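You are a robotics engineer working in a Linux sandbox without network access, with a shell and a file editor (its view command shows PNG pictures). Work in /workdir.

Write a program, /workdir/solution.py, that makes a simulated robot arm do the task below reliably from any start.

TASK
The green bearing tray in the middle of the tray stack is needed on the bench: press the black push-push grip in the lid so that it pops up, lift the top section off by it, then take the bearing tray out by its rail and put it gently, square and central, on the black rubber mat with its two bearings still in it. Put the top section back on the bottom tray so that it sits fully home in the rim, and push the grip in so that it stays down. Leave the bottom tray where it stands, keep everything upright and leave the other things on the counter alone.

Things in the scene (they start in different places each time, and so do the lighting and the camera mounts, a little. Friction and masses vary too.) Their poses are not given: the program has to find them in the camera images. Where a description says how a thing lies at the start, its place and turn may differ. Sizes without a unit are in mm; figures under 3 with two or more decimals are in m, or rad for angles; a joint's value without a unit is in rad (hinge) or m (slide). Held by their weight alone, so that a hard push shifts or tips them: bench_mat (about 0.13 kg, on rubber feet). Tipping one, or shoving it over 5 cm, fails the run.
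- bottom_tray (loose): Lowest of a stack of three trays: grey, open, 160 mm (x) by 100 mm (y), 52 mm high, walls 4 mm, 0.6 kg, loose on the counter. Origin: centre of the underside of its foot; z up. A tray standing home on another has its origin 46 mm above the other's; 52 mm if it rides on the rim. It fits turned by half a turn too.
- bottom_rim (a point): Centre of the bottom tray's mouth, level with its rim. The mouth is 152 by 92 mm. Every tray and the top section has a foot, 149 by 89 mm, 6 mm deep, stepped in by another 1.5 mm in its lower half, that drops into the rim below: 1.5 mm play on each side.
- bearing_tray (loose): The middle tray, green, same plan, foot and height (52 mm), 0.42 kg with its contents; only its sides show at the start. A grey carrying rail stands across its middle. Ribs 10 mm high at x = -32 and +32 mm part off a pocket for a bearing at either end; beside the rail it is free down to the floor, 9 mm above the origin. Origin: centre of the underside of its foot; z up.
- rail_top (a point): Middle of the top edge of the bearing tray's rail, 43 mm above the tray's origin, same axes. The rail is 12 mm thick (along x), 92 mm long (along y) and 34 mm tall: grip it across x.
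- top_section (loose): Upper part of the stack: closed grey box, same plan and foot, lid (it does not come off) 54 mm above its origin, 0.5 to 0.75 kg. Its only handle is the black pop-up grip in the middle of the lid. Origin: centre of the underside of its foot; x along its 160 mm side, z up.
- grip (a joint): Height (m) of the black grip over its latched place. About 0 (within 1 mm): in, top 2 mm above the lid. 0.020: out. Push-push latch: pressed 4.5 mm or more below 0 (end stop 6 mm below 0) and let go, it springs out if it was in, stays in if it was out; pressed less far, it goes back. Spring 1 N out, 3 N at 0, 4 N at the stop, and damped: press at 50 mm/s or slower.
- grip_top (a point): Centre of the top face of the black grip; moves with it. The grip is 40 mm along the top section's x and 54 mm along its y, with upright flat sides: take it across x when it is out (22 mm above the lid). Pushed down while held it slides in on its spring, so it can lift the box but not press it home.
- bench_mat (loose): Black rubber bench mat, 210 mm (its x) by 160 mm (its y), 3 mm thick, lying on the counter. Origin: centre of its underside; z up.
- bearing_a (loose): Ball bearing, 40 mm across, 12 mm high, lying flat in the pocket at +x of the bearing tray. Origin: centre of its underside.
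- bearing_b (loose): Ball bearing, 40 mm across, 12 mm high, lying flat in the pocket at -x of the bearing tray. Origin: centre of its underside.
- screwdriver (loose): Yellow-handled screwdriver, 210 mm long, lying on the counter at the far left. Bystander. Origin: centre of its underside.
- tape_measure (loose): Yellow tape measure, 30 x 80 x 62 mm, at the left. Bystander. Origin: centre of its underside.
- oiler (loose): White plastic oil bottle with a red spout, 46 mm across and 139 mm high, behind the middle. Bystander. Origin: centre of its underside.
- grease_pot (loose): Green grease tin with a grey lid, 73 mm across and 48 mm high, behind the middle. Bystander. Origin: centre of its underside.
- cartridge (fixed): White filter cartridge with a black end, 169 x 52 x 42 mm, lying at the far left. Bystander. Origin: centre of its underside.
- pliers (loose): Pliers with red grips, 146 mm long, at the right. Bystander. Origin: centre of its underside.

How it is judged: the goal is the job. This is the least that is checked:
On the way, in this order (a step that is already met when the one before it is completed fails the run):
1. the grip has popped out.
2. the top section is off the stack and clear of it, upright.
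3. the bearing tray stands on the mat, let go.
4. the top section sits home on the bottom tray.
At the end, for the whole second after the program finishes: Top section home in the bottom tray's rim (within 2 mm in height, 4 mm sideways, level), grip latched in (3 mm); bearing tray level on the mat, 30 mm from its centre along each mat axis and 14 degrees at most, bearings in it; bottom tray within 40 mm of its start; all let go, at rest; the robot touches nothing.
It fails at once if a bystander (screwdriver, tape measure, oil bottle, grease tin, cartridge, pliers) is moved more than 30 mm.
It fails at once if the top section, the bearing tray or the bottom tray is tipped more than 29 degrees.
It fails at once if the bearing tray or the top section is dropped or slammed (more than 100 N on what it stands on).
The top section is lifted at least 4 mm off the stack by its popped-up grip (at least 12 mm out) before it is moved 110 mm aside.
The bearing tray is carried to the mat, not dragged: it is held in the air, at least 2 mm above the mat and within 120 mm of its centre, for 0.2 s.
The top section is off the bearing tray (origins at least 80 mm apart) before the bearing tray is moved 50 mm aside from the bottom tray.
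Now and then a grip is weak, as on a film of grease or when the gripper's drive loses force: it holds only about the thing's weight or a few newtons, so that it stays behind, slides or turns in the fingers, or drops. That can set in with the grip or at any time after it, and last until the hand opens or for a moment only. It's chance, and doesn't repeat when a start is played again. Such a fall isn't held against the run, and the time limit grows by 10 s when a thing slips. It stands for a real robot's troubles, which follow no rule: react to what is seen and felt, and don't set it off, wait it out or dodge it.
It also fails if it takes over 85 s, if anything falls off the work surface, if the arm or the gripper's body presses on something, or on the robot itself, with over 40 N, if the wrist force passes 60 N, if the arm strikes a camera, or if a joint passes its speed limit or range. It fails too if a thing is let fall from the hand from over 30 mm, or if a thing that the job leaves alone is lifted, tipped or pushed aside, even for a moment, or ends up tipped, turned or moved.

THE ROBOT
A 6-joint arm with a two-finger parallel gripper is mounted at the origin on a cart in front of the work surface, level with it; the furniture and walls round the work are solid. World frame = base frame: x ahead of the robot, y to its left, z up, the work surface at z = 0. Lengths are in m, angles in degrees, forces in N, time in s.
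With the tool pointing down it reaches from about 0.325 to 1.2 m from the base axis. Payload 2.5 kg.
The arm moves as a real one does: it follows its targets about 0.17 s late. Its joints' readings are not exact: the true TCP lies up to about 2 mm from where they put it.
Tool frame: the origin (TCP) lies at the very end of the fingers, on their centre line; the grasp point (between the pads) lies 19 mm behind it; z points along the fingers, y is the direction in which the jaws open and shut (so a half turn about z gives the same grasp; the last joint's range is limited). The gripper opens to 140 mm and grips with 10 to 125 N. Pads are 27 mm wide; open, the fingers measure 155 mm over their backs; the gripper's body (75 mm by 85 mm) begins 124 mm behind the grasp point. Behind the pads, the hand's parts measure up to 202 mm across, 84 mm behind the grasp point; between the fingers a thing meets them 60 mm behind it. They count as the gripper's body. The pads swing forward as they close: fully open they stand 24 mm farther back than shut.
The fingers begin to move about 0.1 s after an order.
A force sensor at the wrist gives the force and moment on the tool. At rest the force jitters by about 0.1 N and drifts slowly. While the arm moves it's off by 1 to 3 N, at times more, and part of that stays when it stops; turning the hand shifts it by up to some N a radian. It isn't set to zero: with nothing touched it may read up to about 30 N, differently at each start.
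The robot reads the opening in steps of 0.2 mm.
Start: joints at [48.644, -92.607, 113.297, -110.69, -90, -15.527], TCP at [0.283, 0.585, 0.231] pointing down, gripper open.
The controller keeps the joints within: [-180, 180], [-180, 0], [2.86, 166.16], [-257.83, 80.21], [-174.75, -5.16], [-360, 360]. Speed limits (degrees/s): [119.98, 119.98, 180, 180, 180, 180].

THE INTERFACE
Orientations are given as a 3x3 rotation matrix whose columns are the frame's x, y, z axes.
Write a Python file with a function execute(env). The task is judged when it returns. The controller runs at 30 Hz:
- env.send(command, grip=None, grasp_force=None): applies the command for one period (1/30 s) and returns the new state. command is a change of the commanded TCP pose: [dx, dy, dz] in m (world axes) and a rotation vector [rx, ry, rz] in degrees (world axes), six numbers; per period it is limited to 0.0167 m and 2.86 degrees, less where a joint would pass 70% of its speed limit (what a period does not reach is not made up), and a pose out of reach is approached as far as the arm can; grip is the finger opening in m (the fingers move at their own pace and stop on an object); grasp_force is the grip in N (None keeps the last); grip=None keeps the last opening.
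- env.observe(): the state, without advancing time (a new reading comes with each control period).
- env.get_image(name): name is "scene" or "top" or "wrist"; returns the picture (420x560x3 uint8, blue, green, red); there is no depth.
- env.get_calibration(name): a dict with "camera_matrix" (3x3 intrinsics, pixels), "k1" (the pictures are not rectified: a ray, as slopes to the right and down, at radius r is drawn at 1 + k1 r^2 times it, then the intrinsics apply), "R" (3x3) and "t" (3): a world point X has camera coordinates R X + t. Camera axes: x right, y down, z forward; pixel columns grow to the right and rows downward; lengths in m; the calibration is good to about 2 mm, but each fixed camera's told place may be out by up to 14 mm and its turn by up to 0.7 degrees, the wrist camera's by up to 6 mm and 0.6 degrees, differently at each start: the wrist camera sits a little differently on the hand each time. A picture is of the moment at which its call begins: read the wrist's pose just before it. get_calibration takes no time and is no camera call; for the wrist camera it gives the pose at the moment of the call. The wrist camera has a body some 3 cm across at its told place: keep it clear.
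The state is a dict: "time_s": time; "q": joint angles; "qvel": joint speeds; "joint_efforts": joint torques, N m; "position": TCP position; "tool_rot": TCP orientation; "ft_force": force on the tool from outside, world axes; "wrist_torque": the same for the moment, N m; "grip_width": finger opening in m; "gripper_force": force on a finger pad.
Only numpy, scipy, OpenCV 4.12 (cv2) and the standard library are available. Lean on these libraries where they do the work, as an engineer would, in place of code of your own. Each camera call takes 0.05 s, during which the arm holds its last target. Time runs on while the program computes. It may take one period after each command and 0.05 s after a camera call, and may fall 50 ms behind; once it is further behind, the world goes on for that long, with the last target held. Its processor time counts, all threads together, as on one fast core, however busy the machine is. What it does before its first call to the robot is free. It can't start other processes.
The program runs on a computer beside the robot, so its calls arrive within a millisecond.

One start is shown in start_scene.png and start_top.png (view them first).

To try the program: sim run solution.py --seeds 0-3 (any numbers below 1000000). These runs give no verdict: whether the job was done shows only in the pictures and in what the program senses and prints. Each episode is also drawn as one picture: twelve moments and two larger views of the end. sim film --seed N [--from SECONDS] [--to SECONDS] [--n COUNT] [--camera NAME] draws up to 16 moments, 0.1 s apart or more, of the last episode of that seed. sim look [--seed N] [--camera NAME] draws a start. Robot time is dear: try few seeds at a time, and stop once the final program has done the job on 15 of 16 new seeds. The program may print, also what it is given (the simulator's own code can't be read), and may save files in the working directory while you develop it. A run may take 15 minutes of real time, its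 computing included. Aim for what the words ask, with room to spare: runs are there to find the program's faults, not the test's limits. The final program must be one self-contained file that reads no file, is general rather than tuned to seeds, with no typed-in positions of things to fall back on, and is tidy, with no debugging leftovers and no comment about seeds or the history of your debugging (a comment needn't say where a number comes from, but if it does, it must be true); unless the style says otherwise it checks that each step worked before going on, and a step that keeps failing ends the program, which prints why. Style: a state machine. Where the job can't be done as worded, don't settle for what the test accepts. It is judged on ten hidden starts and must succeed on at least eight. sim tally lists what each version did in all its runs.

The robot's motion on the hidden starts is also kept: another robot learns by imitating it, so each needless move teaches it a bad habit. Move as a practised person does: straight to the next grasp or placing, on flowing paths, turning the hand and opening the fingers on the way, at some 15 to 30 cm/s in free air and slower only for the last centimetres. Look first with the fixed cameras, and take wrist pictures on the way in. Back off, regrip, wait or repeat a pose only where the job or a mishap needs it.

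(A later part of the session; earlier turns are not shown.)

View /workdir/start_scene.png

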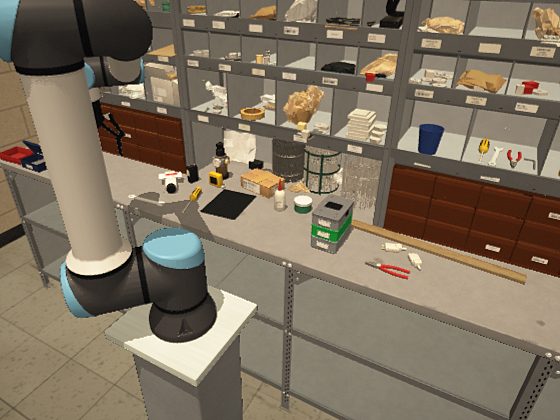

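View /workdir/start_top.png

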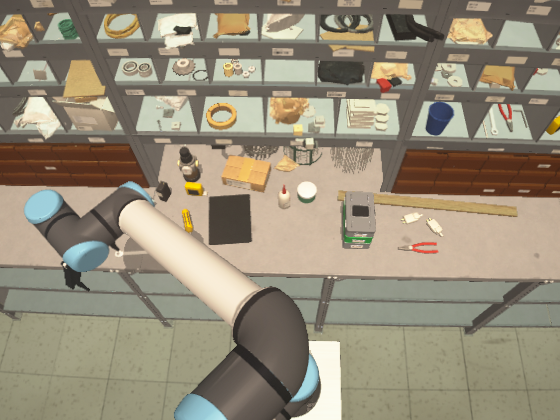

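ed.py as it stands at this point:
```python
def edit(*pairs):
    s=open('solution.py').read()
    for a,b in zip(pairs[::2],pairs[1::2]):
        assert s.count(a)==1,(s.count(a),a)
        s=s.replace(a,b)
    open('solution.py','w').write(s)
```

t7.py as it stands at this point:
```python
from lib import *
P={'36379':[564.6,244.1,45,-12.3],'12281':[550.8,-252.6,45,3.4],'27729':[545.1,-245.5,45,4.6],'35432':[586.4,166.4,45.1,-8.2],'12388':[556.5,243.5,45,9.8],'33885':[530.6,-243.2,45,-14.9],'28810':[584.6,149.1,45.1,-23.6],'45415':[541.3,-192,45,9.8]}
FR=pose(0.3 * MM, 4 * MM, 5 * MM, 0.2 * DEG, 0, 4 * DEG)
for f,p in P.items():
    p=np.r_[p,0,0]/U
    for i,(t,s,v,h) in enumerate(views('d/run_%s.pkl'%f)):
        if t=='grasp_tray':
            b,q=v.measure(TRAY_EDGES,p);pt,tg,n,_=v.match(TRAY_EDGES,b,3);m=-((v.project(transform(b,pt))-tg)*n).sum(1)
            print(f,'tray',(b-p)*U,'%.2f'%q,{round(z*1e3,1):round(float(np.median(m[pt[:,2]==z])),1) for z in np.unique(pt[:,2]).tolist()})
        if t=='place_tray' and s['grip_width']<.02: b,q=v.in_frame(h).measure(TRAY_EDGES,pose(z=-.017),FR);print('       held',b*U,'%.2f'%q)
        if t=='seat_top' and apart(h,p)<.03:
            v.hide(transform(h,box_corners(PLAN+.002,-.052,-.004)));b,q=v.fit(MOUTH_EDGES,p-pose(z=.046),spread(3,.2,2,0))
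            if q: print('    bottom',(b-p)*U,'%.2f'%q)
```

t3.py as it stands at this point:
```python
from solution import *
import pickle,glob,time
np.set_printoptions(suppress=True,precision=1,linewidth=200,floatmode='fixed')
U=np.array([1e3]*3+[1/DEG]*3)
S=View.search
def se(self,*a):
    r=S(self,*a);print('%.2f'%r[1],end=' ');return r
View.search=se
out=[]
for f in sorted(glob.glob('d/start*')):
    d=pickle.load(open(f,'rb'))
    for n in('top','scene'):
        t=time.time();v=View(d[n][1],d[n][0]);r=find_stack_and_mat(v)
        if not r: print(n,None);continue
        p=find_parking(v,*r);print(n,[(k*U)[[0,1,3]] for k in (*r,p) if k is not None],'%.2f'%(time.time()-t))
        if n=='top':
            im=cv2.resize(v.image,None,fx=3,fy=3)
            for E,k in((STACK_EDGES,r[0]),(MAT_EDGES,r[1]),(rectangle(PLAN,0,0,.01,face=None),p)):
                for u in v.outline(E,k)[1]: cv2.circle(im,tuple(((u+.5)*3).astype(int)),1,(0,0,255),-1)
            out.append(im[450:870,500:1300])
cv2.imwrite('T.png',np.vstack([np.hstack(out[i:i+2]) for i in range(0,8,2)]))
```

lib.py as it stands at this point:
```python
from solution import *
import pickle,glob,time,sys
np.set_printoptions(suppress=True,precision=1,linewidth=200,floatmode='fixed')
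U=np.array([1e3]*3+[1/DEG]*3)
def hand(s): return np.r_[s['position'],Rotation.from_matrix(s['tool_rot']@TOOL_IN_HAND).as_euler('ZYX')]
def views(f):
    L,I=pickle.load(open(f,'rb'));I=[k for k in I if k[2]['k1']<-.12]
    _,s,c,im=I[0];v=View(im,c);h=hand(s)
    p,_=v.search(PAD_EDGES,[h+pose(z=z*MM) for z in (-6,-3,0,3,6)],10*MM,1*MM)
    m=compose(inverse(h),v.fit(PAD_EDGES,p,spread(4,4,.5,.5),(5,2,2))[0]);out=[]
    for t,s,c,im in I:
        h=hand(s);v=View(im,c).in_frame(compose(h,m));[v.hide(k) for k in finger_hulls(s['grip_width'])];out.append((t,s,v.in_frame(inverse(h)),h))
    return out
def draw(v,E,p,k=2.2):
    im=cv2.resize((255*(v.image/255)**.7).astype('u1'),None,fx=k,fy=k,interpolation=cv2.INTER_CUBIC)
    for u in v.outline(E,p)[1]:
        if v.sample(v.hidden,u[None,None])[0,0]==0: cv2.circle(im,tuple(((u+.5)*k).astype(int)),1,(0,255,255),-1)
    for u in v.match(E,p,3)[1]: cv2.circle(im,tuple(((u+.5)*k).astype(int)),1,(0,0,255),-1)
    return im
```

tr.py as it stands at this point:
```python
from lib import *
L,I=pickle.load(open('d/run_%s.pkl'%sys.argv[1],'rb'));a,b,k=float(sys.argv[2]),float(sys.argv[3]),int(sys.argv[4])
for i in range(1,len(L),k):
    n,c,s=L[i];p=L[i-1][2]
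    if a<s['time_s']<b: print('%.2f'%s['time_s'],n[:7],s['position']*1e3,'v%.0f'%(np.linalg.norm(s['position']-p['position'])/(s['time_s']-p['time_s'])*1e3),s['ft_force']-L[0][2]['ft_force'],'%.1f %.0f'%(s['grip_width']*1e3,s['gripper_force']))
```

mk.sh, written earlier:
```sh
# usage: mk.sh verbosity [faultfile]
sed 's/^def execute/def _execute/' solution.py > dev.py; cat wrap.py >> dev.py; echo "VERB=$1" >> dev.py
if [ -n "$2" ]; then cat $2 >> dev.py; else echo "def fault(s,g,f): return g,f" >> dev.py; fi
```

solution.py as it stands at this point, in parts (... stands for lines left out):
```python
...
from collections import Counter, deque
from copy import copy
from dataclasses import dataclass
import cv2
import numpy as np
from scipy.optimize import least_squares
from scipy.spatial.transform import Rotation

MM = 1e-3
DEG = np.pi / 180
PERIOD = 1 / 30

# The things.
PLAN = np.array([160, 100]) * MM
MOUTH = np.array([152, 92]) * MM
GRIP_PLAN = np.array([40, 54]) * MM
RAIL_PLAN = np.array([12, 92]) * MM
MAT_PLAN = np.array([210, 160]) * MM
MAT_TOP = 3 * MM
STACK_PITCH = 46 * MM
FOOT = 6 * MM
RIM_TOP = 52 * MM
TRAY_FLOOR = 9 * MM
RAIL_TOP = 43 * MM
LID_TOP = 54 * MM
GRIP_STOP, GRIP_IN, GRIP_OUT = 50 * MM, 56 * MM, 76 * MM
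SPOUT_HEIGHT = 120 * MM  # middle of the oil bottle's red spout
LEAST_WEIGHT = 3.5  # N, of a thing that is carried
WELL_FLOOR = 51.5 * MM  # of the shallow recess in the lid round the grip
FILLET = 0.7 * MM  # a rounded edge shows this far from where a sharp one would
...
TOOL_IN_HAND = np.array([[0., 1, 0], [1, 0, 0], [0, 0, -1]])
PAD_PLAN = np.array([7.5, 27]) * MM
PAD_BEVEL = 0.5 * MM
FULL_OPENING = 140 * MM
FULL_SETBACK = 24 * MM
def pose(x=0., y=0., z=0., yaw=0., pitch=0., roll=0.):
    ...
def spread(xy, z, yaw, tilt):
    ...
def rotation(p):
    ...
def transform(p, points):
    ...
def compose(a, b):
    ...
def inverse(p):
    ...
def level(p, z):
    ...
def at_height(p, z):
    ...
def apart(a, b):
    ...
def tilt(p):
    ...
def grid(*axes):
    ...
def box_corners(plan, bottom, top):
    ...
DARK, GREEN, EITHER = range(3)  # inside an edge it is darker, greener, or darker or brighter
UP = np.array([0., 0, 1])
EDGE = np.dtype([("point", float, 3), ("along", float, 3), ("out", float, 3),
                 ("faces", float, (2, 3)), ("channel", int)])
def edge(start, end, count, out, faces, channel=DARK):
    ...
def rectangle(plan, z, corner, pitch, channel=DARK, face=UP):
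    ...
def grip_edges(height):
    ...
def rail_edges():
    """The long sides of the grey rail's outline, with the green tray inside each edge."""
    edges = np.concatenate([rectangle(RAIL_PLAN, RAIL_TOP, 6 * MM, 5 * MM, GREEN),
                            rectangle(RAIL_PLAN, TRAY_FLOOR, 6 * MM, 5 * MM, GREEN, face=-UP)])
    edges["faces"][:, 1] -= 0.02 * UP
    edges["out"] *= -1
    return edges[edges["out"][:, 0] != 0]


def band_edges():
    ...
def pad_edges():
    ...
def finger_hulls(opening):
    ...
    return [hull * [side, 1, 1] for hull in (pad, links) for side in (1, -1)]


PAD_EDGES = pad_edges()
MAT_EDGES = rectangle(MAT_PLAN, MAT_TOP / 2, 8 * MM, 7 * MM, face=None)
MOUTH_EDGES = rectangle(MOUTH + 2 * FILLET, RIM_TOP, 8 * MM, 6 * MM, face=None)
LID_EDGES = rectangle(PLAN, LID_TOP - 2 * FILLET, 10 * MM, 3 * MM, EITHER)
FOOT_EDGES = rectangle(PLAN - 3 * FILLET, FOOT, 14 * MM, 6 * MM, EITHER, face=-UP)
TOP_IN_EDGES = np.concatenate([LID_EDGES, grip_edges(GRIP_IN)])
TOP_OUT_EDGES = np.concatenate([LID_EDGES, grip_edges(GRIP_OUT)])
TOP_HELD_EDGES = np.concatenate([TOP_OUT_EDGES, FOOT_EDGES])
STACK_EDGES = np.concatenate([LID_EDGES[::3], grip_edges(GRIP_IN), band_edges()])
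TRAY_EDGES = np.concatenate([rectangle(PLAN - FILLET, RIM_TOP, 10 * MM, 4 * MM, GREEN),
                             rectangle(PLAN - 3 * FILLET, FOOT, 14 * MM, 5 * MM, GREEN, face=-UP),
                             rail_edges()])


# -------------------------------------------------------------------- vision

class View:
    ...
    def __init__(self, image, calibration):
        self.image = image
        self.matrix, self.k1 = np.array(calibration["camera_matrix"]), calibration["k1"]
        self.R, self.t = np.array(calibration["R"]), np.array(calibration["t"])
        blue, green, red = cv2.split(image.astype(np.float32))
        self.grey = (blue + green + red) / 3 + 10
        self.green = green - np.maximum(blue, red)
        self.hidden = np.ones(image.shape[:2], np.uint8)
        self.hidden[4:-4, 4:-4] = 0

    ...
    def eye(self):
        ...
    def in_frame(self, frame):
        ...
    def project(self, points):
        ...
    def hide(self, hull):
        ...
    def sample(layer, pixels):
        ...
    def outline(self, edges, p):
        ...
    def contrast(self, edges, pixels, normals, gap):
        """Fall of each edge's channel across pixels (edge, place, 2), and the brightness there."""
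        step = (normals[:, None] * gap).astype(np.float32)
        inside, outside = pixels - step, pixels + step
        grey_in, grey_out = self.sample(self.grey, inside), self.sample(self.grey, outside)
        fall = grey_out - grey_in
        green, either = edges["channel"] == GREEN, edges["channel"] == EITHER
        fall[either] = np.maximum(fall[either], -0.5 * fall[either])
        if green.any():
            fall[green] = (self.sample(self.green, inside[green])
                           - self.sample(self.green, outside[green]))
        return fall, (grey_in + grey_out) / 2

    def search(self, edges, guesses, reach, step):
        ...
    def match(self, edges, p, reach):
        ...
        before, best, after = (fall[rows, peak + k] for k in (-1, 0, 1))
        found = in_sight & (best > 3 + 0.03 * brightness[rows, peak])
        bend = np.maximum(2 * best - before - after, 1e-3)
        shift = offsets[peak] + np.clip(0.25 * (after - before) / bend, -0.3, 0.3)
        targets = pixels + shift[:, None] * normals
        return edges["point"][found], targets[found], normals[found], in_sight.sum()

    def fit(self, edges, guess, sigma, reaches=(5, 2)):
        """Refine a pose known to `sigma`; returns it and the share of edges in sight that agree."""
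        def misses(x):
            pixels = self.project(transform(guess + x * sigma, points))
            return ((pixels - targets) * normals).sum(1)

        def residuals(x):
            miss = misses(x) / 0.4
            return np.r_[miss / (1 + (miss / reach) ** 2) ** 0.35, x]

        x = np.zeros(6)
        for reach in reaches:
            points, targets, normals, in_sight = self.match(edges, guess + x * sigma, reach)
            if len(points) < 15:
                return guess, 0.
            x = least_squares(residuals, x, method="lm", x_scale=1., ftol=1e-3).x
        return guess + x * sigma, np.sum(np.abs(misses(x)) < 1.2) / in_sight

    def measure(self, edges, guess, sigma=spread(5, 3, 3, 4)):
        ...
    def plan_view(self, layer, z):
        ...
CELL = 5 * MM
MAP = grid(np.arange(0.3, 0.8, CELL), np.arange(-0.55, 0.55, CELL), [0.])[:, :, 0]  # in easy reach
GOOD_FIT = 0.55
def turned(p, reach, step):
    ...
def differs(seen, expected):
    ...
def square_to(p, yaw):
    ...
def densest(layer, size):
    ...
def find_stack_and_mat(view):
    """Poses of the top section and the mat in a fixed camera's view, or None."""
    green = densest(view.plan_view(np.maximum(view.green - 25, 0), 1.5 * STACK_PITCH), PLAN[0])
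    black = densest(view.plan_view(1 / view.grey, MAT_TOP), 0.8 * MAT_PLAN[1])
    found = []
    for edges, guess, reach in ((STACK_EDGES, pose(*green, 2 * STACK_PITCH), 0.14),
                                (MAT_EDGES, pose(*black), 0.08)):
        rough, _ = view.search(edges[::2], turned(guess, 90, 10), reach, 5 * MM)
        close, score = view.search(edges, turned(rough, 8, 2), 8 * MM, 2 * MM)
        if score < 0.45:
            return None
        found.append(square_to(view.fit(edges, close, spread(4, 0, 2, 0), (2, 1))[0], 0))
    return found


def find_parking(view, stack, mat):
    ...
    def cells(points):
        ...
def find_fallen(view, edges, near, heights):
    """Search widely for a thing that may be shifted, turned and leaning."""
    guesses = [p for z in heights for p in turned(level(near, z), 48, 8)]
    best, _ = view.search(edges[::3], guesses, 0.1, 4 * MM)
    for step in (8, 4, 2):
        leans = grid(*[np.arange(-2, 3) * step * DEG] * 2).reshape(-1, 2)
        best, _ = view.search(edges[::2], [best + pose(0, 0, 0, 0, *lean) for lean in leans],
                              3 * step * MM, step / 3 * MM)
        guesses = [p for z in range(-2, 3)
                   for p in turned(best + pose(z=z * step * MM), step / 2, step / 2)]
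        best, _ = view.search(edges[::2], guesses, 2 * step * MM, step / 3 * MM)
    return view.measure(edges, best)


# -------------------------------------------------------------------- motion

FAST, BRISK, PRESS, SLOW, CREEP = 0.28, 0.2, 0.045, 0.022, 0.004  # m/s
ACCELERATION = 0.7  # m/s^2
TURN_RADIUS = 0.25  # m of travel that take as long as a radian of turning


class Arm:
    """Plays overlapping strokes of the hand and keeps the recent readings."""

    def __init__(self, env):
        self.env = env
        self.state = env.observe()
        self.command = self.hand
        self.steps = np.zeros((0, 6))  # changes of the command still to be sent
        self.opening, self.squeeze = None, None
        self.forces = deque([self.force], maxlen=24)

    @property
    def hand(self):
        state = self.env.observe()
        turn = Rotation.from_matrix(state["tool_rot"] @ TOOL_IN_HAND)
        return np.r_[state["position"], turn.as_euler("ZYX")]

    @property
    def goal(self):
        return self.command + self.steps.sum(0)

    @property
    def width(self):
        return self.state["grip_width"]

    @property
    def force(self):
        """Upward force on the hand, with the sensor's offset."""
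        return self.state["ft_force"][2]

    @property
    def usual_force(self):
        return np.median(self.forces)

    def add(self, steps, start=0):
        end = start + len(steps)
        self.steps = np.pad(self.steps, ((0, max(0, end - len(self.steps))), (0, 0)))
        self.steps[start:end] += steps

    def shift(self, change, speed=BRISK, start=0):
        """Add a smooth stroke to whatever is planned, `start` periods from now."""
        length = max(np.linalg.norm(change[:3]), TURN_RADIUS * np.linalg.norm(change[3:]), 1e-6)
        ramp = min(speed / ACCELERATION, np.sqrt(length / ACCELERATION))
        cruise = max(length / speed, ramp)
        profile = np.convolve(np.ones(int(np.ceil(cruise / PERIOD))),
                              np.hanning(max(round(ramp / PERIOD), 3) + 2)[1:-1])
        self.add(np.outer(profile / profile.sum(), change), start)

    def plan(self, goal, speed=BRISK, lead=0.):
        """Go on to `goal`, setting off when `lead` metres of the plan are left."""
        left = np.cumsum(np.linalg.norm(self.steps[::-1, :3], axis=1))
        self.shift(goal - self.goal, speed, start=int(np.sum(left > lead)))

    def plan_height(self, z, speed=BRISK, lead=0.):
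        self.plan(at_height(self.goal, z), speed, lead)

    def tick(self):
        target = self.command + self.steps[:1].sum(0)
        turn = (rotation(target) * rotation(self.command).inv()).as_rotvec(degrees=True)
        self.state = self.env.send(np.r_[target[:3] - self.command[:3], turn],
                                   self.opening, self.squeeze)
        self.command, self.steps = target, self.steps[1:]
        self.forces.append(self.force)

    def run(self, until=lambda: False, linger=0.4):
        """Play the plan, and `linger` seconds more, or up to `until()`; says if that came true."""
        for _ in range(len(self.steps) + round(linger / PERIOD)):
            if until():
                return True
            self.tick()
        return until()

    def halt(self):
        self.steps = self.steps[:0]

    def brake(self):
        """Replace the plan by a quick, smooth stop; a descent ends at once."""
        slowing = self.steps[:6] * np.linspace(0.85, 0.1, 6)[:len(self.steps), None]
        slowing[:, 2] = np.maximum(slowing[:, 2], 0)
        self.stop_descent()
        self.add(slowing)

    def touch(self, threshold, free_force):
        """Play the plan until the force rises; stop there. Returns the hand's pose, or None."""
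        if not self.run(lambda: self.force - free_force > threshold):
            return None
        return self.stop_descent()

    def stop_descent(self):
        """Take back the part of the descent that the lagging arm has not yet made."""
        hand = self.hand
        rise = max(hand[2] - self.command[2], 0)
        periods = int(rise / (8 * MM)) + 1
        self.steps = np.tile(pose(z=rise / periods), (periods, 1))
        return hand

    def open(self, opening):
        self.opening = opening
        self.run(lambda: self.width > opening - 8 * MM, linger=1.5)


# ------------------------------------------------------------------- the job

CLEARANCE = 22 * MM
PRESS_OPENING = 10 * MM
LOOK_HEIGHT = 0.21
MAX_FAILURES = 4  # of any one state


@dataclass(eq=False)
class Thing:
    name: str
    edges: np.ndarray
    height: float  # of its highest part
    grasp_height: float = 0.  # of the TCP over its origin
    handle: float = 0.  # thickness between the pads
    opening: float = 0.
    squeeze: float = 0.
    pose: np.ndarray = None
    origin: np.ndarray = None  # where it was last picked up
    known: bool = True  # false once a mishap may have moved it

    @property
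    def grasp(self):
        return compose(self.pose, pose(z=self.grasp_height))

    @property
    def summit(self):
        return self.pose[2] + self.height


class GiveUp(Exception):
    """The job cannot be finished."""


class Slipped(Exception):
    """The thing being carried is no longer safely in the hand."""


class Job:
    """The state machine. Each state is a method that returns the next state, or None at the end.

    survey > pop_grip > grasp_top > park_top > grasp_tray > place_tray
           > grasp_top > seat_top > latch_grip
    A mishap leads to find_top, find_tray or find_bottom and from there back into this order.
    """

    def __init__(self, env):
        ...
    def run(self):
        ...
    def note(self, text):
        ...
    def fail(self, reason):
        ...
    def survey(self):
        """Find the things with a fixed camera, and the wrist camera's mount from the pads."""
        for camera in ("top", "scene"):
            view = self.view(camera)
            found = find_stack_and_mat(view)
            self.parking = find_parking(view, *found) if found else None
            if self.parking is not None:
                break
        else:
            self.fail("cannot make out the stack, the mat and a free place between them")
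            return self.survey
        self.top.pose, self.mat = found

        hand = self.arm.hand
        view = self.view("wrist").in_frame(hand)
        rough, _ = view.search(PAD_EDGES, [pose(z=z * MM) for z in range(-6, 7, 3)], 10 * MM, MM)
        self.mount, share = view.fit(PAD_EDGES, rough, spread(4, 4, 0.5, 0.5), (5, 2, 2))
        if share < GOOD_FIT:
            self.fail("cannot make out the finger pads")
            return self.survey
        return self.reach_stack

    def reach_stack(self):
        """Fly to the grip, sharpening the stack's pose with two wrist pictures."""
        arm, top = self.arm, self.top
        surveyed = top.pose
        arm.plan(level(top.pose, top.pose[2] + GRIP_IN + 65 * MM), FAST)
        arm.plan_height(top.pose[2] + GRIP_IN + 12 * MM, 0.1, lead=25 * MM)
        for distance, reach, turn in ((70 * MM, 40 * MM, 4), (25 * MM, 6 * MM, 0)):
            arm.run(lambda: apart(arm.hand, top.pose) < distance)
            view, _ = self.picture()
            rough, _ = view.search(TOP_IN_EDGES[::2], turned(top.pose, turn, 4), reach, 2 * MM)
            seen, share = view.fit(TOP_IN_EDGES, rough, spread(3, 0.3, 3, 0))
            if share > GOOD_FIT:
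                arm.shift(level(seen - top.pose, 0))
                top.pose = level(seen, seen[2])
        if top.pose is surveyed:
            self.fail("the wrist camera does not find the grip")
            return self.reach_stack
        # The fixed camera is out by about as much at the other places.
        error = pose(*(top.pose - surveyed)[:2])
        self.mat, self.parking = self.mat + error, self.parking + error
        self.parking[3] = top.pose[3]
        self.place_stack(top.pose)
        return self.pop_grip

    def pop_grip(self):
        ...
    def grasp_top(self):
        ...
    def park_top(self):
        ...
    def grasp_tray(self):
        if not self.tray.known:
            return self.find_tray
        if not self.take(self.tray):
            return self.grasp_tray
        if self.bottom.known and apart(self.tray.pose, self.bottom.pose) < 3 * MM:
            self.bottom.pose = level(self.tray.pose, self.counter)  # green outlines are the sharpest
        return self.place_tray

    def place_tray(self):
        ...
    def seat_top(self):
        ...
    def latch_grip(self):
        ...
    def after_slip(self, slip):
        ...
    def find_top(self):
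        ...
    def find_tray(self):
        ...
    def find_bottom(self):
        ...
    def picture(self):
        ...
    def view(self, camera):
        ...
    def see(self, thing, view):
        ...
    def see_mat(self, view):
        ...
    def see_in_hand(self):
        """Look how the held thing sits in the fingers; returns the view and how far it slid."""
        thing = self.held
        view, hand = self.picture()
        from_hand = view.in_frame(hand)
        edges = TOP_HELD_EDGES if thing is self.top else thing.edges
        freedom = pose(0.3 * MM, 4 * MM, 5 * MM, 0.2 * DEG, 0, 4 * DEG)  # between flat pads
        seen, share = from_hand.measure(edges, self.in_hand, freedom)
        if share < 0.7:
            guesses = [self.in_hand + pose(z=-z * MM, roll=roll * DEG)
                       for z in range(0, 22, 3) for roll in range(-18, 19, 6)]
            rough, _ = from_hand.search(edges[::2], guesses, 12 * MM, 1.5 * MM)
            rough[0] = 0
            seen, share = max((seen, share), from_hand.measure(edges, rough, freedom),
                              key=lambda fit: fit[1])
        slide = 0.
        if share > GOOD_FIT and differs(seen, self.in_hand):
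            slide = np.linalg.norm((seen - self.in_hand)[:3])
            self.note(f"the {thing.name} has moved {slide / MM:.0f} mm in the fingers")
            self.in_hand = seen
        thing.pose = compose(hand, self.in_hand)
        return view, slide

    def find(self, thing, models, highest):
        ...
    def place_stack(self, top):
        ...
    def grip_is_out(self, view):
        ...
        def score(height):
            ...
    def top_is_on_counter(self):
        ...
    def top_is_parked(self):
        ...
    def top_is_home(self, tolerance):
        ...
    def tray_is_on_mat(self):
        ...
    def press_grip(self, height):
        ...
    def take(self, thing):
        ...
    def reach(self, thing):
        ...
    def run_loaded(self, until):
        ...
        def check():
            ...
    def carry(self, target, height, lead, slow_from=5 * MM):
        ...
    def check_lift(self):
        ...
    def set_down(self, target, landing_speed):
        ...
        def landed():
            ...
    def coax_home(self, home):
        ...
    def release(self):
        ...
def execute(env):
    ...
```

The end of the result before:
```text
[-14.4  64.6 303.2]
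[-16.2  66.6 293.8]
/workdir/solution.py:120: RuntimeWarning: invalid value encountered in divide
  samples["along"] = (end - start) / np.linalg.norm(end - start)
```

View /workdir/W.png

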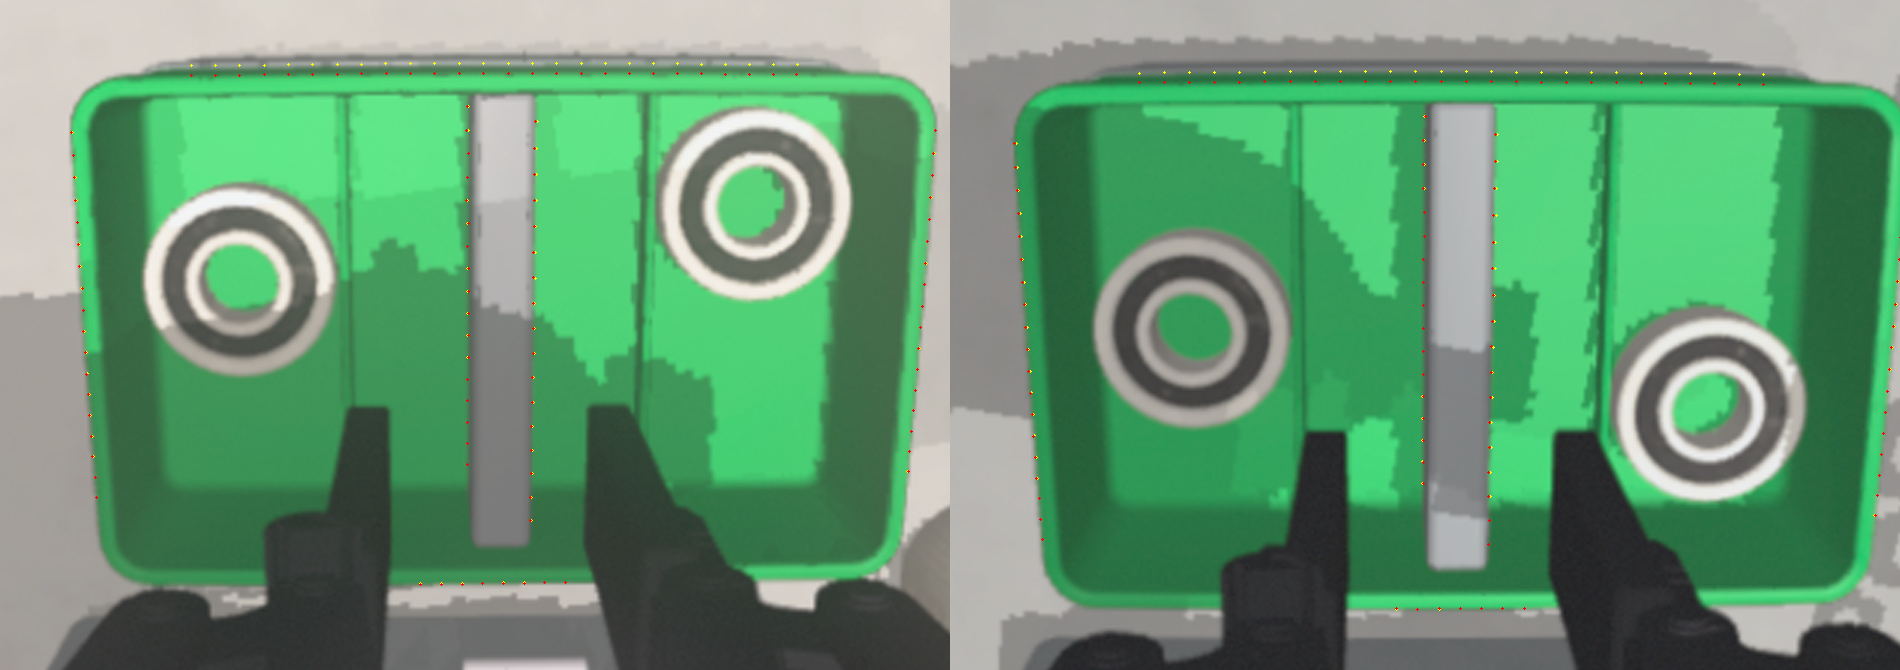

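```bash
cd /workdir; python3 - <<'E'
from ed import edit
s=open('solution.py').read()
def between(a,b): i=s.index(a); return s[i:s.index(b,i)]
edit("self.green = green - np.maximum(blue, red)","self.green = 100 * (green - np.maximum(blue, red)) / self.grey  # per cent",
"        fall = grey_out - grey_in\n","        fall, brightness = grey_out - grey_in, (grey_in + grey_out) / 2\n",
"        return fall, (grey_in + grey_out) / 2","            brightness[green] = 100\n        return fall, brightness",
"    green = densest(view.plan_view(np.maximum(view.green - 25, 0), 1.5 * STACK_PITCH), PLAN[0])","    vivid = np.maximum(view.green * view.grey / 100 - 20, 0)\n    green = densest(view.plan_view(vivid, 1.5 * STACK_PITCH), PLAN[0])",
"RAIL_TOP, 6 * MM, 5","RAIL_TOP, 5 * MM, 5","TRAY_FLOOR, 6 * MM, 5","TRAY_FLOOR, 5 * MM, 5",
"self.bottom.pose = level(self.tray.pose, self.counter)  # green outlines are the sharpest","# The tray stands in the bottom tray, so its fit counts for that one too.\n            self.bottom.pose = level((self.tray.pose + self.bottom.pose) / 2, self.counter)")
E
python3 t7.py; python3 t3.py
```

```text
36379 tray [-0.3 -0.0 -0.2  0.0  0.0  0.0] 0.99 {6.0: -0.1, 9.0: 0.3, 43.0: 0.1, 52.0: 0.1}
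       held [ -0.1  -1.7 -17.2   0.1   0.0   0.0] 1.00
       held [ -0.1  -1.2 -17.1   0.0   0.0   0.0] 1.00
    bottom [ -0.1   0.7 -46.1   0.1   0.0   0.0] 1.00
12281 tray [-0.0 -0.5  0.0 -0.0  0.0  0.0] 0.99 {6.0: -0.0, 9.0: 0.1, 43.0: 0.1, 52.0: 0.1}
       held [  0.5  -0.1 -23.8   0.0   0.0   0.0] 0.69
27729 tray [ 0.2 -0.6 -0.3  0.2  0.0  0.0] 0.99 {6.0: -0.1, 9.0: 0.8, 43.0: 0.3, 52.0: 0.2}
       held [ -0.2  -0.4 -17.2   0.1   0.0   0.0] 0.98
       held [ -0.1  -0.0 -17.2   0.1   0.0   0.0] 0.98
35432 tray [-0.2 -0.8 -0.1  0.1  0.0  0.0] 0.99 {6.0: -0.1, 9.0: 0.2, 43.0: 0.3, 52.0: 0.1}
       held [ -0.1  -0.8 -17.2   0.1   0.0   0.0] 1.00
       held [ -0.2  -0.5 -17.2   0.0   0.0   0.0] 1.00
    bottom [  0.0   0.1 -46.0   0.2   0.0   0.0] 1.00
12388 tray [-0.1 -0.3 -0.1  0.1  0.0  0.0] 1.00 {6.0: -0.1, 9.0: 0.2, 43.0: 0.4, 52.0: 0.0}
       held [ -0.0  -0.4 -17.2   0.2   0.0   0.0] 0.98
       held [ -0.1  -0.1 -17.2   0.1   0.0   0.0] 0.98
    bottom [ -0.1   0.2 -46.0   0.2   0.0   0.0] 0.96
33885 tray [-0.2 -0.8 -0.3  0.2  0.0  0.0] 0.99 {6.0: -0.1, 9.0: 0.2, 43.0: 0.1, 52.0: 0.1}
       held [ -0.1  -0.5 -17.2   0.0   0.0   0.0] 0.97
       held [ -0.1  -0.1 -17.2   0.0   0.0   0.0] 1.00
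28810 tray [-0.4 -0.4 -0.1 -0.2  0.0  0.0] 1.00 {6.0: -0.0, 9.0: 0.1, 43.0: -0.1, 52.0: 0.0}
       held [ -0.1  -0.5 -17.3   0.0   0.0   0.0] 0.98
    bottom [ -0.2  -0.0 -46.0  -0.1   0.0   0.0] 1.00
45415 tray [-0.0 -0.6 -0.2  0.1  0.0  0.0] 1.00 {6.0: -0.1, 43.0: -0.1, 52.0: 0.0}
       held [ -0.0   0.1 -17.0  -0.1   0.0   0.0] 1.00
0.81 0.82 0.97 1.00 top [array([593.7, 143.5, -24.1]), array([ 512.1, -198.4,    3.4]), array([535.0,  10.0, -24.1])] 0.22
0.89 0.90 0.97 1.00 scene [array([594.2, 147.5, -24.3]), array([ 506.4, -198.4,    3.2]), array([525.0,  20.0, -24.3])] 0.20
0.77 0.80 1.00 1.00 top [array([ 526.5, -173.1,    9.6]), array([553.6, 236.9,  -1.7]), array([515.0, -25.0,   9.6])] 0.21
0.91 0.91 1.00 1.00 scene [array([ 546.7, -187.5,   10.1]), array([574.4, 223.7,  -1.8]), array([525.0, -25.0,  10.1])] 0.22
0.75 0.79 0.75 0.81 top [array([ 554.6, -264.8,    4.5]), array([513.4, 238.1,  -5.9]), array([ 520.0, -120.0,    4.5])] 0.21
0.85 0.88 0.97 1.00 scene [array([ 549.0, -244.8,    3.6]), array([504.8, 250.7,  -5.5]), array([515.0, -70.0,   3.6])] 0.21
0.78 0.80 0.96 1.00 top [array([568.1, 162.5,  -8.2]), array([ 519.7, -190.4,   -6.1]), array([510.0,  20.0,  -8.2])] 0.21
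0.91 0.91 0.96 1.00 scene [array([574.0, 173.0,  -8.3]), array([ 529.1, -185.8,   -5.5]), array([510.0,  30.0,  -8.3])] 0.22
0.82 0.82 0.99 1.00 top [array([582.4, 249.4, -12.1]), array([ 539.9, -237.6,   -7.9]), array([540.0, 105.0, -12.1])] 0.21
0.92 0.92 1.00 1.00 scene [array([564.4, 262.3, -12.6]), array([ 516.5, -225.7,   -8.0]), array([530.0, -35.0, -12.6])] 0.22
0.76 0.81 0.66 0.67 top [array([ 536.4, -249.7,    4.8]), array([532.4, 289.8,  -8.6]), array([ 510.0, -100.0,    4.8])] 0.22
0.85 0.82 1.00 1.00 scene [array([ 542.2, -242.9,   18.7]), array([524.1, 294.4,  -7.4]), array([515.0,  85.0,  18.7])] 0.23
0.75 0.75 0.98 1.00 top [array([555.9, 243.4,   9.0]), array([ 521.3, -242.8,   -2.5]), array([550.0,  90.0,   9.0])] 0.22
0.88 0.89 1.00 1.00 scene [array([576.9, 273.9,  10.6]), array([ 534.4, -221.5,   -2.7]), array([555.0, 120.0,  10.6])] 0.25
0.78 0.83 0.84 0.88 top [array([ 538.5, -242.2,  -13.5]), array([523.6, 213.9,   5.9]), array([530.0, -90.0, -13.5])] 0.18
0.86 0.86 0.97 1.00 scene [array([ 515.5, -245.2,  -15.1]), array([504.3, 204.7,   4.8]), array([505.0, -25.0, -15.1])] 0.20
```

```bash
cd /workdir; python3 - <<'E'
from ed import edit
s=open('solution.py').read().replace("PLAN - 3 * FILLET, FOOT","BASE_PLAN, FOOT");open('solution.py','w').write(s)
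edit("MOUTH = np","BASE_PLAN = PLAN - 3 * MM  # the walls' outline just above the foot\nMOUTH = np",
"reaches=(5, 2)):","reaches=(5, 3, 2)):","spread(4, 4, 0.5, 0.5), (5, 2, 2))","spread(4, 4, 0.5, 0.5))",
"        if share < 0.7:\n","        if share < 0.65 or differs(seen, self.in_hand):\n",
"40 * MM, 4), (25","40 * MM, 15), (25","turned(top.pose, turn, 4)","turned(top.pose, turn, 5)")
E
cat > f1.py <<'E'
# id: (state, lateral mm, rise mm, extra opening mm, ticks)
FAULTS={28810:('park_top',0,0,3,14),45415:('place_tray',270,0,6,8),36379:('park_top',120,0,6,8),12281:('seat_top',125,0,6,8),35432:('place_tray',150,0,6,8),27729:('offset',)}
def fault(s,g,f):
    F=FAULTS.get(int(abs(s.I[0][2]['t'][0])*1e6));m=s.mem
    if not F: return g,f
    if F[0]=='offset':
        if s.state=='place_tray' and not m: m['x']=1;s.job.bottom.pose=s.job.bottom.pose+pose(*(F[1:] or (0,.0025)))
        return g,f
    if s.state==F[0]:
        p=s.observe()['position'];d=(p-m.setdefault('p',p))*1e3
        if 'n' in m or (np.hypot(*d[:2])>=F[1] and (d[2]>=F[2] if F[2]>0 else d[2]<=F[2] if F[2]<0 else True)):
            m['n']=m.get('n',0)+1
            if m['n']<=F[4] and g<.001: return (.012 if 'tray' in F[0] else .04)+F[3]*MM,f
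    return g,f
E
sh mk.sh 1 f1.py; sim run dev.py --seeds 0-5 | tr -s ' '
```

```text
seed 0: ran (23.54 s, 0.31 s of it while the program computed)
 peaks (forces smoothed over 0.04 s; joint_speed as a share of its limit): {'wrist_N': 12.64, 'joint_speed': 0.36}
 printed:
 0.3 survey F0 [593.7 143.5 92.0 -24.1 0.0 0.0] 
 2.5 reach_stack F3 [584.8 149.5 90.9 -23.7 0.0 0.0] 
 grip in/out ['0.54', '2.00']
 4.8 pop_grip F14 [584.7 149.1 91.1 -23.6 0.0 0.0] 
 5.0 grasp_top F1 [584.7 149.1 91.1 -23.6 0.0 0.0] 
 fit ['TOP_HELD_EDGES'] [ 0.5 -8.1 -59.1 -0.0 0.0 -10.3] 0.64
 fit ['TOP_HELD_EDGES'] [ 1.8 -6.4 -60.6 -0.1 0.0 0.0] 0.44
 5.3 s: the top section has moved 8 mm in the fingers
 fit ['TOP_HELD_EDGES'] [ -0.4 -1.8 -61.3 0.1 0.0 -2.0] 0.43
 fit ['TOP_HELD_EDGES'] [ -0.6 4.0 -55.3 0.1 0.0 0.0] 0.33
 fit ['TOP_HELD_EDGES'] [ -0.1 5.0 -82.5 0.1 0.0 0.0] 0.62
 5.6 s: the top section has moved 18 mm in the fingers
 5.7 park_top F2 [587.2 155.4 91.0 -23.7 -0.0 7.3] 
 5.9 s: park_top: the top section slides in the fingers
 6.9 grasp_top F2 [584.6 148.9 91.1 -23.5 0.0 0.0] 
 9.3 park_top F9 [526.0 16.0 -0.7 -23.7 0.1 -0.0] 
 11.4 grasp_tray F6 [584.4 149.0 45.1 -23.7 0.0 0.0] [ 503.2 -192.4 3.4]
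 15.1 place_tray F11 [ 508.2 -192.3 2.6 4.1 0.0 0.0] [ 508.0 -192.5 4.1]
 17.0 grasp_top F3 [526.2 16.2 -0.7 -23.7 0.0 0.0] 
 19.4 seat_top F9 [584.5 149.1 45.7 -23.7 0.1 -0.0] 
 grip in/out ['2.00', '0.67']
 22.2 latch_grip F15 [584.5 149.1 45.1 -23.7 0.1 -0.0] 
 22.2 s: done: bearing tray on the mat, top section home, grip latched
 d/run_28810.pkl
seed 1: ran (16.16 s, 0.51 s of it while the program computed)
 peaks (forces smoothed over 0.04 s; joint_speed as a share of its limit): {'wrist_N': 12.71, 'joint_speed': 0.31}
 printed:
 0.3 survey F0 [ 526.4 -173.1 92.0 9.6 0.0 0.0] 
 3.6 reach_stack F3 [ 541.4 -191.7 91.8 9.9 0.0 0.0] 
 grip in/out ['0.50', '2.00']
 5.8 pop_grip F14 [ 541.3 -192.0 91.0 9.7 0.0 0.0] 
 6.1 grasp_top F2 [ 541.3 -192.0 91.0 9.7 0.0 0.0] 
 8.5 park_top F8 [529.9 -43.6 -0.7 9.9 0.1 0.0] 
 10.6 grasp_tray F7 [ 541.2 -192.2 45.0 9.9 0.0 0.0] [568.6 218.2 -1.7]
 12.8 place_tray F6 [566.9 184.8 97.2 -0.7 -0.0 0.0] [568.6 218.2 -1.7]
 13.0 s: place_tray: the bearing tray has slipped out of the fingers
 fit ['TRAY_EDGES'] [ 541.2 -192.2 45.0 9.9 0.0 0.0] 0.00
 fit ['TRAY_EDGES'] [ 541.2 -192.2 45.0 9.9 0.0 0.0] 0.00
 fit ['TRAY_EDGES'] [560.9 76.2 56.7 13.5 -10.0 12.0] 0.37
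 fit ['TRAY_EDGES'] [555.6 69.6 59.1 9.4 0.0 0.0] 0.40
 14.9 find_tray F2 [566.9 184.8 97.2 -0.7 -0.0 0.0] [568.6 218.2 -1.7]
 14.5 s: giving up: the bearing tray is not found standing upright
 d/run_45415.pkl
seed 2: ran (31.07 s, 2.41 s of it while the program computed)
 peaks (forces smoothed over 0.04 s; joint_speed as a share of its limit): {'wrist_N': 13.89, 'joint_speed': 0.25}
 printed:
 0.3 survey F0 [582.4 249.4 92.0 -12.1 0.0 0.0] 
 2.3 reach_stack F3 [564.9 243.9 91.1 -12.3 0.0 0.0] 
 grip in/out ['0.57', '2.00']
 4.5 pop_grip F15 [564.6 244.1 91.0 -12.3 0.0 0.0] 
 4.8 grasp_top F0 [564.6 244.1 91.0 -12.3 0.0 0.0] 
 6.2 s: park_top: the top section did not land on the counter as expected
 6.2 park_top F9 [519.5 105.2 109.1 -12.3 0.0 -0.0] 
 fit ['TOP_OUT_EDGES'] [518.4 99.5 23.6 -12.3 0.0 0.0] 0.59
 fit ['TOP_IN_EDGES'] [508.1 103.6 29.5 -12.5 0.0 0.0] 0.54
 grip in/out ['1.46', '1.98']
 7.8 find_top F1 [519.2 91.2 19.3 -10.3 -5.5 -9.2] 
 fit ['TOP_OUT_EDGES'] [523.4 100.4 27.1 -11.5 -8.4 -3.3] 0.51
 fit ['TOP_OUT_EDGES'] [515.5 92.6 19.5 -12.3 0.0 0.0] 0.23
 8.4 s: grasp_top: the top section is not where it was
 8.5 grasp_top F3 [519.2 91.2 19.3 -10.3 -5.5 -9.2] 
 8.5 grasp_top F0 [519.2 91.2 19.3 -10.3 -5.5 -9.2] 
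 fit ['TOP_OUT_EDGES'] [521.0 92.0 26.3 -10.4 -6.3 -8.0] 0.56
 fit ['TOP_OUT_EDGES'] [517.5 96.5 21.8 -12.2 0.0 0.0] 0.50
 fit ['TOP_IN_EDGES'] [511.6 89.0 0.0 -12.3 0.0 0.0] 0.62
 grip in/out ['1.71', '1.04']
 10.6 find_top F4 [511.6 89.0 0.0 -12.3 0.0 0.0] 
 12.5 grasp_tray F6 [564.3 244.4 45.0 -12.3 0.0 0.0] [ 522.4 -243.0 -7.9]
 16.7 place_tray F10 [ 525.8 -239.0 2.7 -7.5 0.0 0.0] [ 525.8 -239.3 -7.5]
 16.7 grasp_top F0 [511.6 89.0 0.0 -12.3 0.0 0.0] 
 fit ['TOP_IN_EDGES'] [513.2 91.0 7.3 -12.4 0.0 0.0] 0.55
 grip in/out ['1.43', '2.00']
 20.1 find_top F3 [513.5 97.8 -0.2 -12.2 0.0 0.0] 
 21.6 grasp_top F2 [512.3 92.7 -0.2 -12.2 -0.4 -4.1] 
 fit ['TOP_HELD_EDGES'] [ -0.3 3.2 -58.7 0.0 0.0 0.0] 0.65
 21.9 s: the top section has moved 4 mm in the fingers
 23.4 seat_top F8 [512.2 92.7 1.3 -12.2 -0.3 -4.1] 
 23.6 s: seat_top: the top section slides in the fingers
 24.4 grasp_top F2 [512.3 93.4 -0.2 -12.4 0.0 0.0] 
 26.8 seat_top F8 [564.4 244.3 46.3 -12.3 0.1 -0.0] 
 grip in/out ['2.00', '1.32']
 29.8 latch_grip F16 [564.4 244.3 45.1 -12.3 0.1 -0.0] 
 29.7 s: done: bearing tray on the mat, top section home, grip latched
 d/run_36379.pkl
seed 3: ran (28.67 s, 0.91 s of it while the program computed)
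 peaks (forces smoothed over 0.04 s; joint_speed as a share of its limit): {'wrist_N': 12.8, 'joint_speed': 0.31}
 printed:
 0.3 survey F0 [ 554.6 -264.8 92.0 4.5 0.0 0.0] 
 3.8 reach_stack F3 [ 551.0 -252.4 91.8 3.5 0.0 0.0] 
 grip in/out ['0.51', '2.00']
 6.2 pop_grip F14 [ 550.7 -252.6 91.0 3.4 0.0 0.0] 
 6.4 grasp_top F1 [ 550.7 -252.6 91.0 3.4 0.0 0.0] 
 8.8 park_top F9 [ 516.1 -107.4 -0.2 3.5 0.1 0.0] 
 10.9 grasp_tray F12 [ 550.7 -252.7 45.0 3.4 0.0 0.0] [509.8 250.5 -5.9]
 11.2 s: the bearing tray has moved 8 mm in the fingers
 11.4 place_tray F12 [ 550.8 -252.8 62.6 3.4 -0.0 -0.0] [509.8 250.5 -5.9]
 11.6 s: place_tray: the bearing tray has slipped out of the fingers
 12.6 grasp_tray F5 [ 550.8 -252.4 45.0 3.4 0.0 0.0] [509.8 250.5 -5.9]
 16.9 place_tray F14 [514.1 250.3 2.5 -5.5 0.0 0.0] [514.0 249.8 -5.6]
 19.3 grasp_top F3 [ 516.5 -107.8 -0.2 3.2 0.0 0.0] 
 20.8 s: the top section has moved 6 mm in the fingers
 20.8 s: the top section rides on the rim
 22.0 seat_top F9 [ 549.7 -248.2 64.0 3.5 0.0 0.0] 
 22.4 s: seat_top: the top section has slipped out of the fingers
 fit ['TOP_OUT_EDGES'] [ 516.5 -107.8 -0.2 3.2 0.0 0.0] 0.00
 fit ['TOP_OUT_EDGES'] [ 516.5 -107.8 -0.2 3.2 0.0 0.0] 0.00
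 grip in/out ['0.90', '2.00']
 24.5 find_top F2 [ 551.0 -251.5 44.8 3.8 0.0 0.0] 
 grip in/out ['2.00', '0.71']
 27.4 latch_grip F14 [ 551.0 -251.5 45.1 3.8 0.0 0.0] 
 27.3 s: done: bearing tray on the mat, top section home, grip latched
 d/run_12281.pkl
seed 4: ran (14.92 s, 0.5 s of it while the program computed)
 peaks (forces smoothed over 0.04 s; joint_speed as a share of its limit): {'wrist_N': 10.77, 'joint_speed': 0.24}
 printed:
 0.2 survey F0 [568.2 162.5 92.0 -8.1 0.0 0.0] 
 2.5 reach_stack F3 [586.5 166.7 91.4 -8.2 0.0 0.0] 
 grip in/out ['0.55', '2.00']
 4.8 pop_grip F12 [586.4 166.4 91.1 -8.2 0.0 0.0] 
 5.0 grasp_top F1 [586.4 166.4 91.1 -8.2 0.0 0.0] 
 7.5 park_top F8 [528.2 24.3 -0.6 -8.2 0.1 0.0] 
 9.6 grasp_tray F6 [586.2 166.0 45.1 -8.1 0.0 0.0] [ 538.1 -186.2 -6.1]
 11.3 place_tray F6 [551.5 -92.5 97.4 -6.7 -0.0 -0.0] [ 538.1 -186.2 -6.1]
 11.5 s: place_tray: the bearing tray has slipped out of the fingers
 fit ['TRAY_EDGES'] [586.2 166.0 45.1 -8.1 0.0 0.0] 0.00
 fit ['TRAY_EDGES'] [586.2 166.0 45.1 -8.1 0.0 0.0] 0.00
 fit ['TRAY_EDGES'] [558.5 -88.3 -11.1 -4.8 -0.6 -14.9] 0.35
 fit ['TRAY_EDGES'] [559.6 -88.5 -16.1 -7.9 0.0 0.0] 0.14
 13.6 find_tray F3 [551.5 -92.5 97.4 -6.7 -0.0 -0.0] [ 538.1 -186.2 -6.1]
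 13.2 s: giving up: the bearing tray is not found standing upright
 d/run_35432.pkl
seed 5: ran (26.27 s, 0.17 s of it while the program computed)
 peaks (forces smoothed over 0.04 s; joint_speed as a share of its limit): {'wrist_N': 12.06, 'joint_speed': 0.31}
 printed:
 0.3 survey F0 [ 536.4 -249.7 92.0 4.9 0.0 0.0] 
 3.8 reach_stack F3 [ 545.6 -245.1 91.6 4.6 0.0 0.0] 
 grip in/out ['0.48', '2.00']
 6.1 pop_grip F13 [ 545.2 -245.5 91.1 4.6 0.0 0.0] 
 6.3 grasp_top F2 [ 545.2 -245.5 91.1 4.6 0.0 0.0] 
 8.8 park_top F8 [519.1 -95.3 -0.7 4.6 0.1 0.0] 
 10.9 grasp_tray F15 [ 545.3 -245.8 45.1 4.8 0.0 0.0] [541.5 294.4 -8.6]
 15.2 place_tray F13 [537.4 297.8 2.5 -7.3 0.0 0.0] [537.2 297.0 -7.5]
 17.8 grasp_top F3 [519.5 -95.9 -0.7 4.7 0.0 0.0] 
 19.7 s: the top section rides on the rim
 22.2 seat_top F15 [ 546.0 -243.3 45.1 4.7 0.0 0.0] 
 grip in/out ['1.79', '0.97']
 25.0 latch_grip F14 [ 546.0 -243.3 45.1 4.7 0.0 0.0] 
 24.9 s: done: bearing tray on the mat, top section home, grip latched
 d/run_27729.pkl
seed 0 drawn, picture: /workdir/pics/film_26_0.png
seed 1 drawn, picture: /workdir/pics/film_26_1.png
seed 2 drawn, picture: /workdir/pics/film_26_2.png
seed 3 drawn, picture: /workdir/pics/film_26_3.png
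seed 4 drawn, picture: /workdir/pics/film_26_4.png
seed 5 drawn, picture: /workdir/pics/film_26_5.png
6 run
```

```bash
cd /workdir; mkdir -p k; cp d/run_{45415,36379,35432,12281}.pkl k/; cat > t9.py <<'E'
from lib import *
R=[]
for f in sys.argv[1:]:
    for i,(t,s,v,h) in enumerate(views(f)):
        if t.startswith('find'): print(f,i,t,h*U);R.append(v.image)
while len(R)%3:R.append(R[0]*0)
cv2.imwrite('W.png',np.vstack([np.hstack(R[i:i+3]) for i in range(0,len(R),3)]))
E
python3 t9.py k/*; python3 tr.py 27729 19.5 22.3 4|tr -s ' '
```

View /workdir/W.png

```text
k/run_12281.pkl 17 find_top [ 549.8 -248.3  209.7    3.5   -0.0   -0.0]
k/run_35432.pkl 9 find_tray [551.5 -92.8 210.0  -6.7  -0.0   0.0]
k/run_36379.pkl 6 find_top [519.6 105.2 209.7 -12.3  -0.0   0.0]
k/run_36379.pkl 8 find_top [519.2  91.2 210.0 -10.4  -0.0  -0.1]
k/run_36379.pkl 13 find_top [511.6  88.7 210.0 -12.2   0.0   0.0]
k/run_45415.pkl 9 find_tray [567.0 185.1 210.0  -0.7  -0.0  -0.0]
19.60 seat_to [ 544.7 -242.6 112.3] v33 [-0.2 -0.0 -6.5] 37.3 53
19.78 seat_to [ 545.2 -243.3 108.3] v18 [-2.0 -0.3 0.4] 37.3 53
19.92 seat_to [ 545.3 -243.3 108.3] v8 [-2.3 -0.4 0.6] 37.3 53
20.05 seat_to [ 545.3 -243.2 107.5] v15 [-2.5 -0.5 1.0] 37.3 53
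20.18 seat_to [ 545.2 -243.1 105.5] v12 [-1.3 -0.9 0.7] 37.3 53
20.32 seat_to [ 545.2 -243.1 104.8] v2 [-1.2 -0.9 0.9] 37.3 53
20.45 seat_to [ 545.2 -243.1 104.6] v2 [-1.4 -0.8 1.0] 37.3 53
20.58 seat_to [ 545.2 -243.0 104.6] v1 [-1.7 -1.1 1.0] 37.3 53
20.72 seat_to [ 545.2 -242.9 104.7] v2 [-1.3 -1.7 1.0] 37.3 53
20.85 seat_to [ 545.0 -242.9 104.7] v2 [ 0.4 -1.6 0.9] 37.3 53
20.98 seat_to [ 544.9 -243.2 104.8] v5 [ 1.6 -0.5 1.0] 37.3 53
21.12 seat_to [ 544.9 -243.6 104.7] v4 [0.9 1.2 1.0] 37.3 53
21.25 seat_to [ 545.3 -243.8 104.5] v4 [-1.4 1.4 1.3] 37.3 53
21.38 seat_to [ 545.9 -243.6 104.3] v7 [-0.4 -1.8 -4.9] 37.3 53
21.52 seat_to [ 546.3 -242.9 104.2] v5 [-0.6 -1.9 -4.5] 37.3 53
21.65 seat_to [ 546.2 -243.0 103.5] v9 [-1.1 0.5 0.6] 37.3 54
21.78 seat_to [ 546.1 -243.1 102.5] v5 [0.7 2.1 0.7] 37.3 54
21.92 seat_to [ 546.1 -243.3 102.3] v1 [0.7 1.9 0.5] 37.3 54
22.05 seat_to [ 546.1 -243.3 102.2] v0 [0.8 2.0 0.6] 37.3 54
22.18 seat_to [ 546.0 -243.4 102.2] v4 [-0.1 -0.2 0.2] 51.3 0
```

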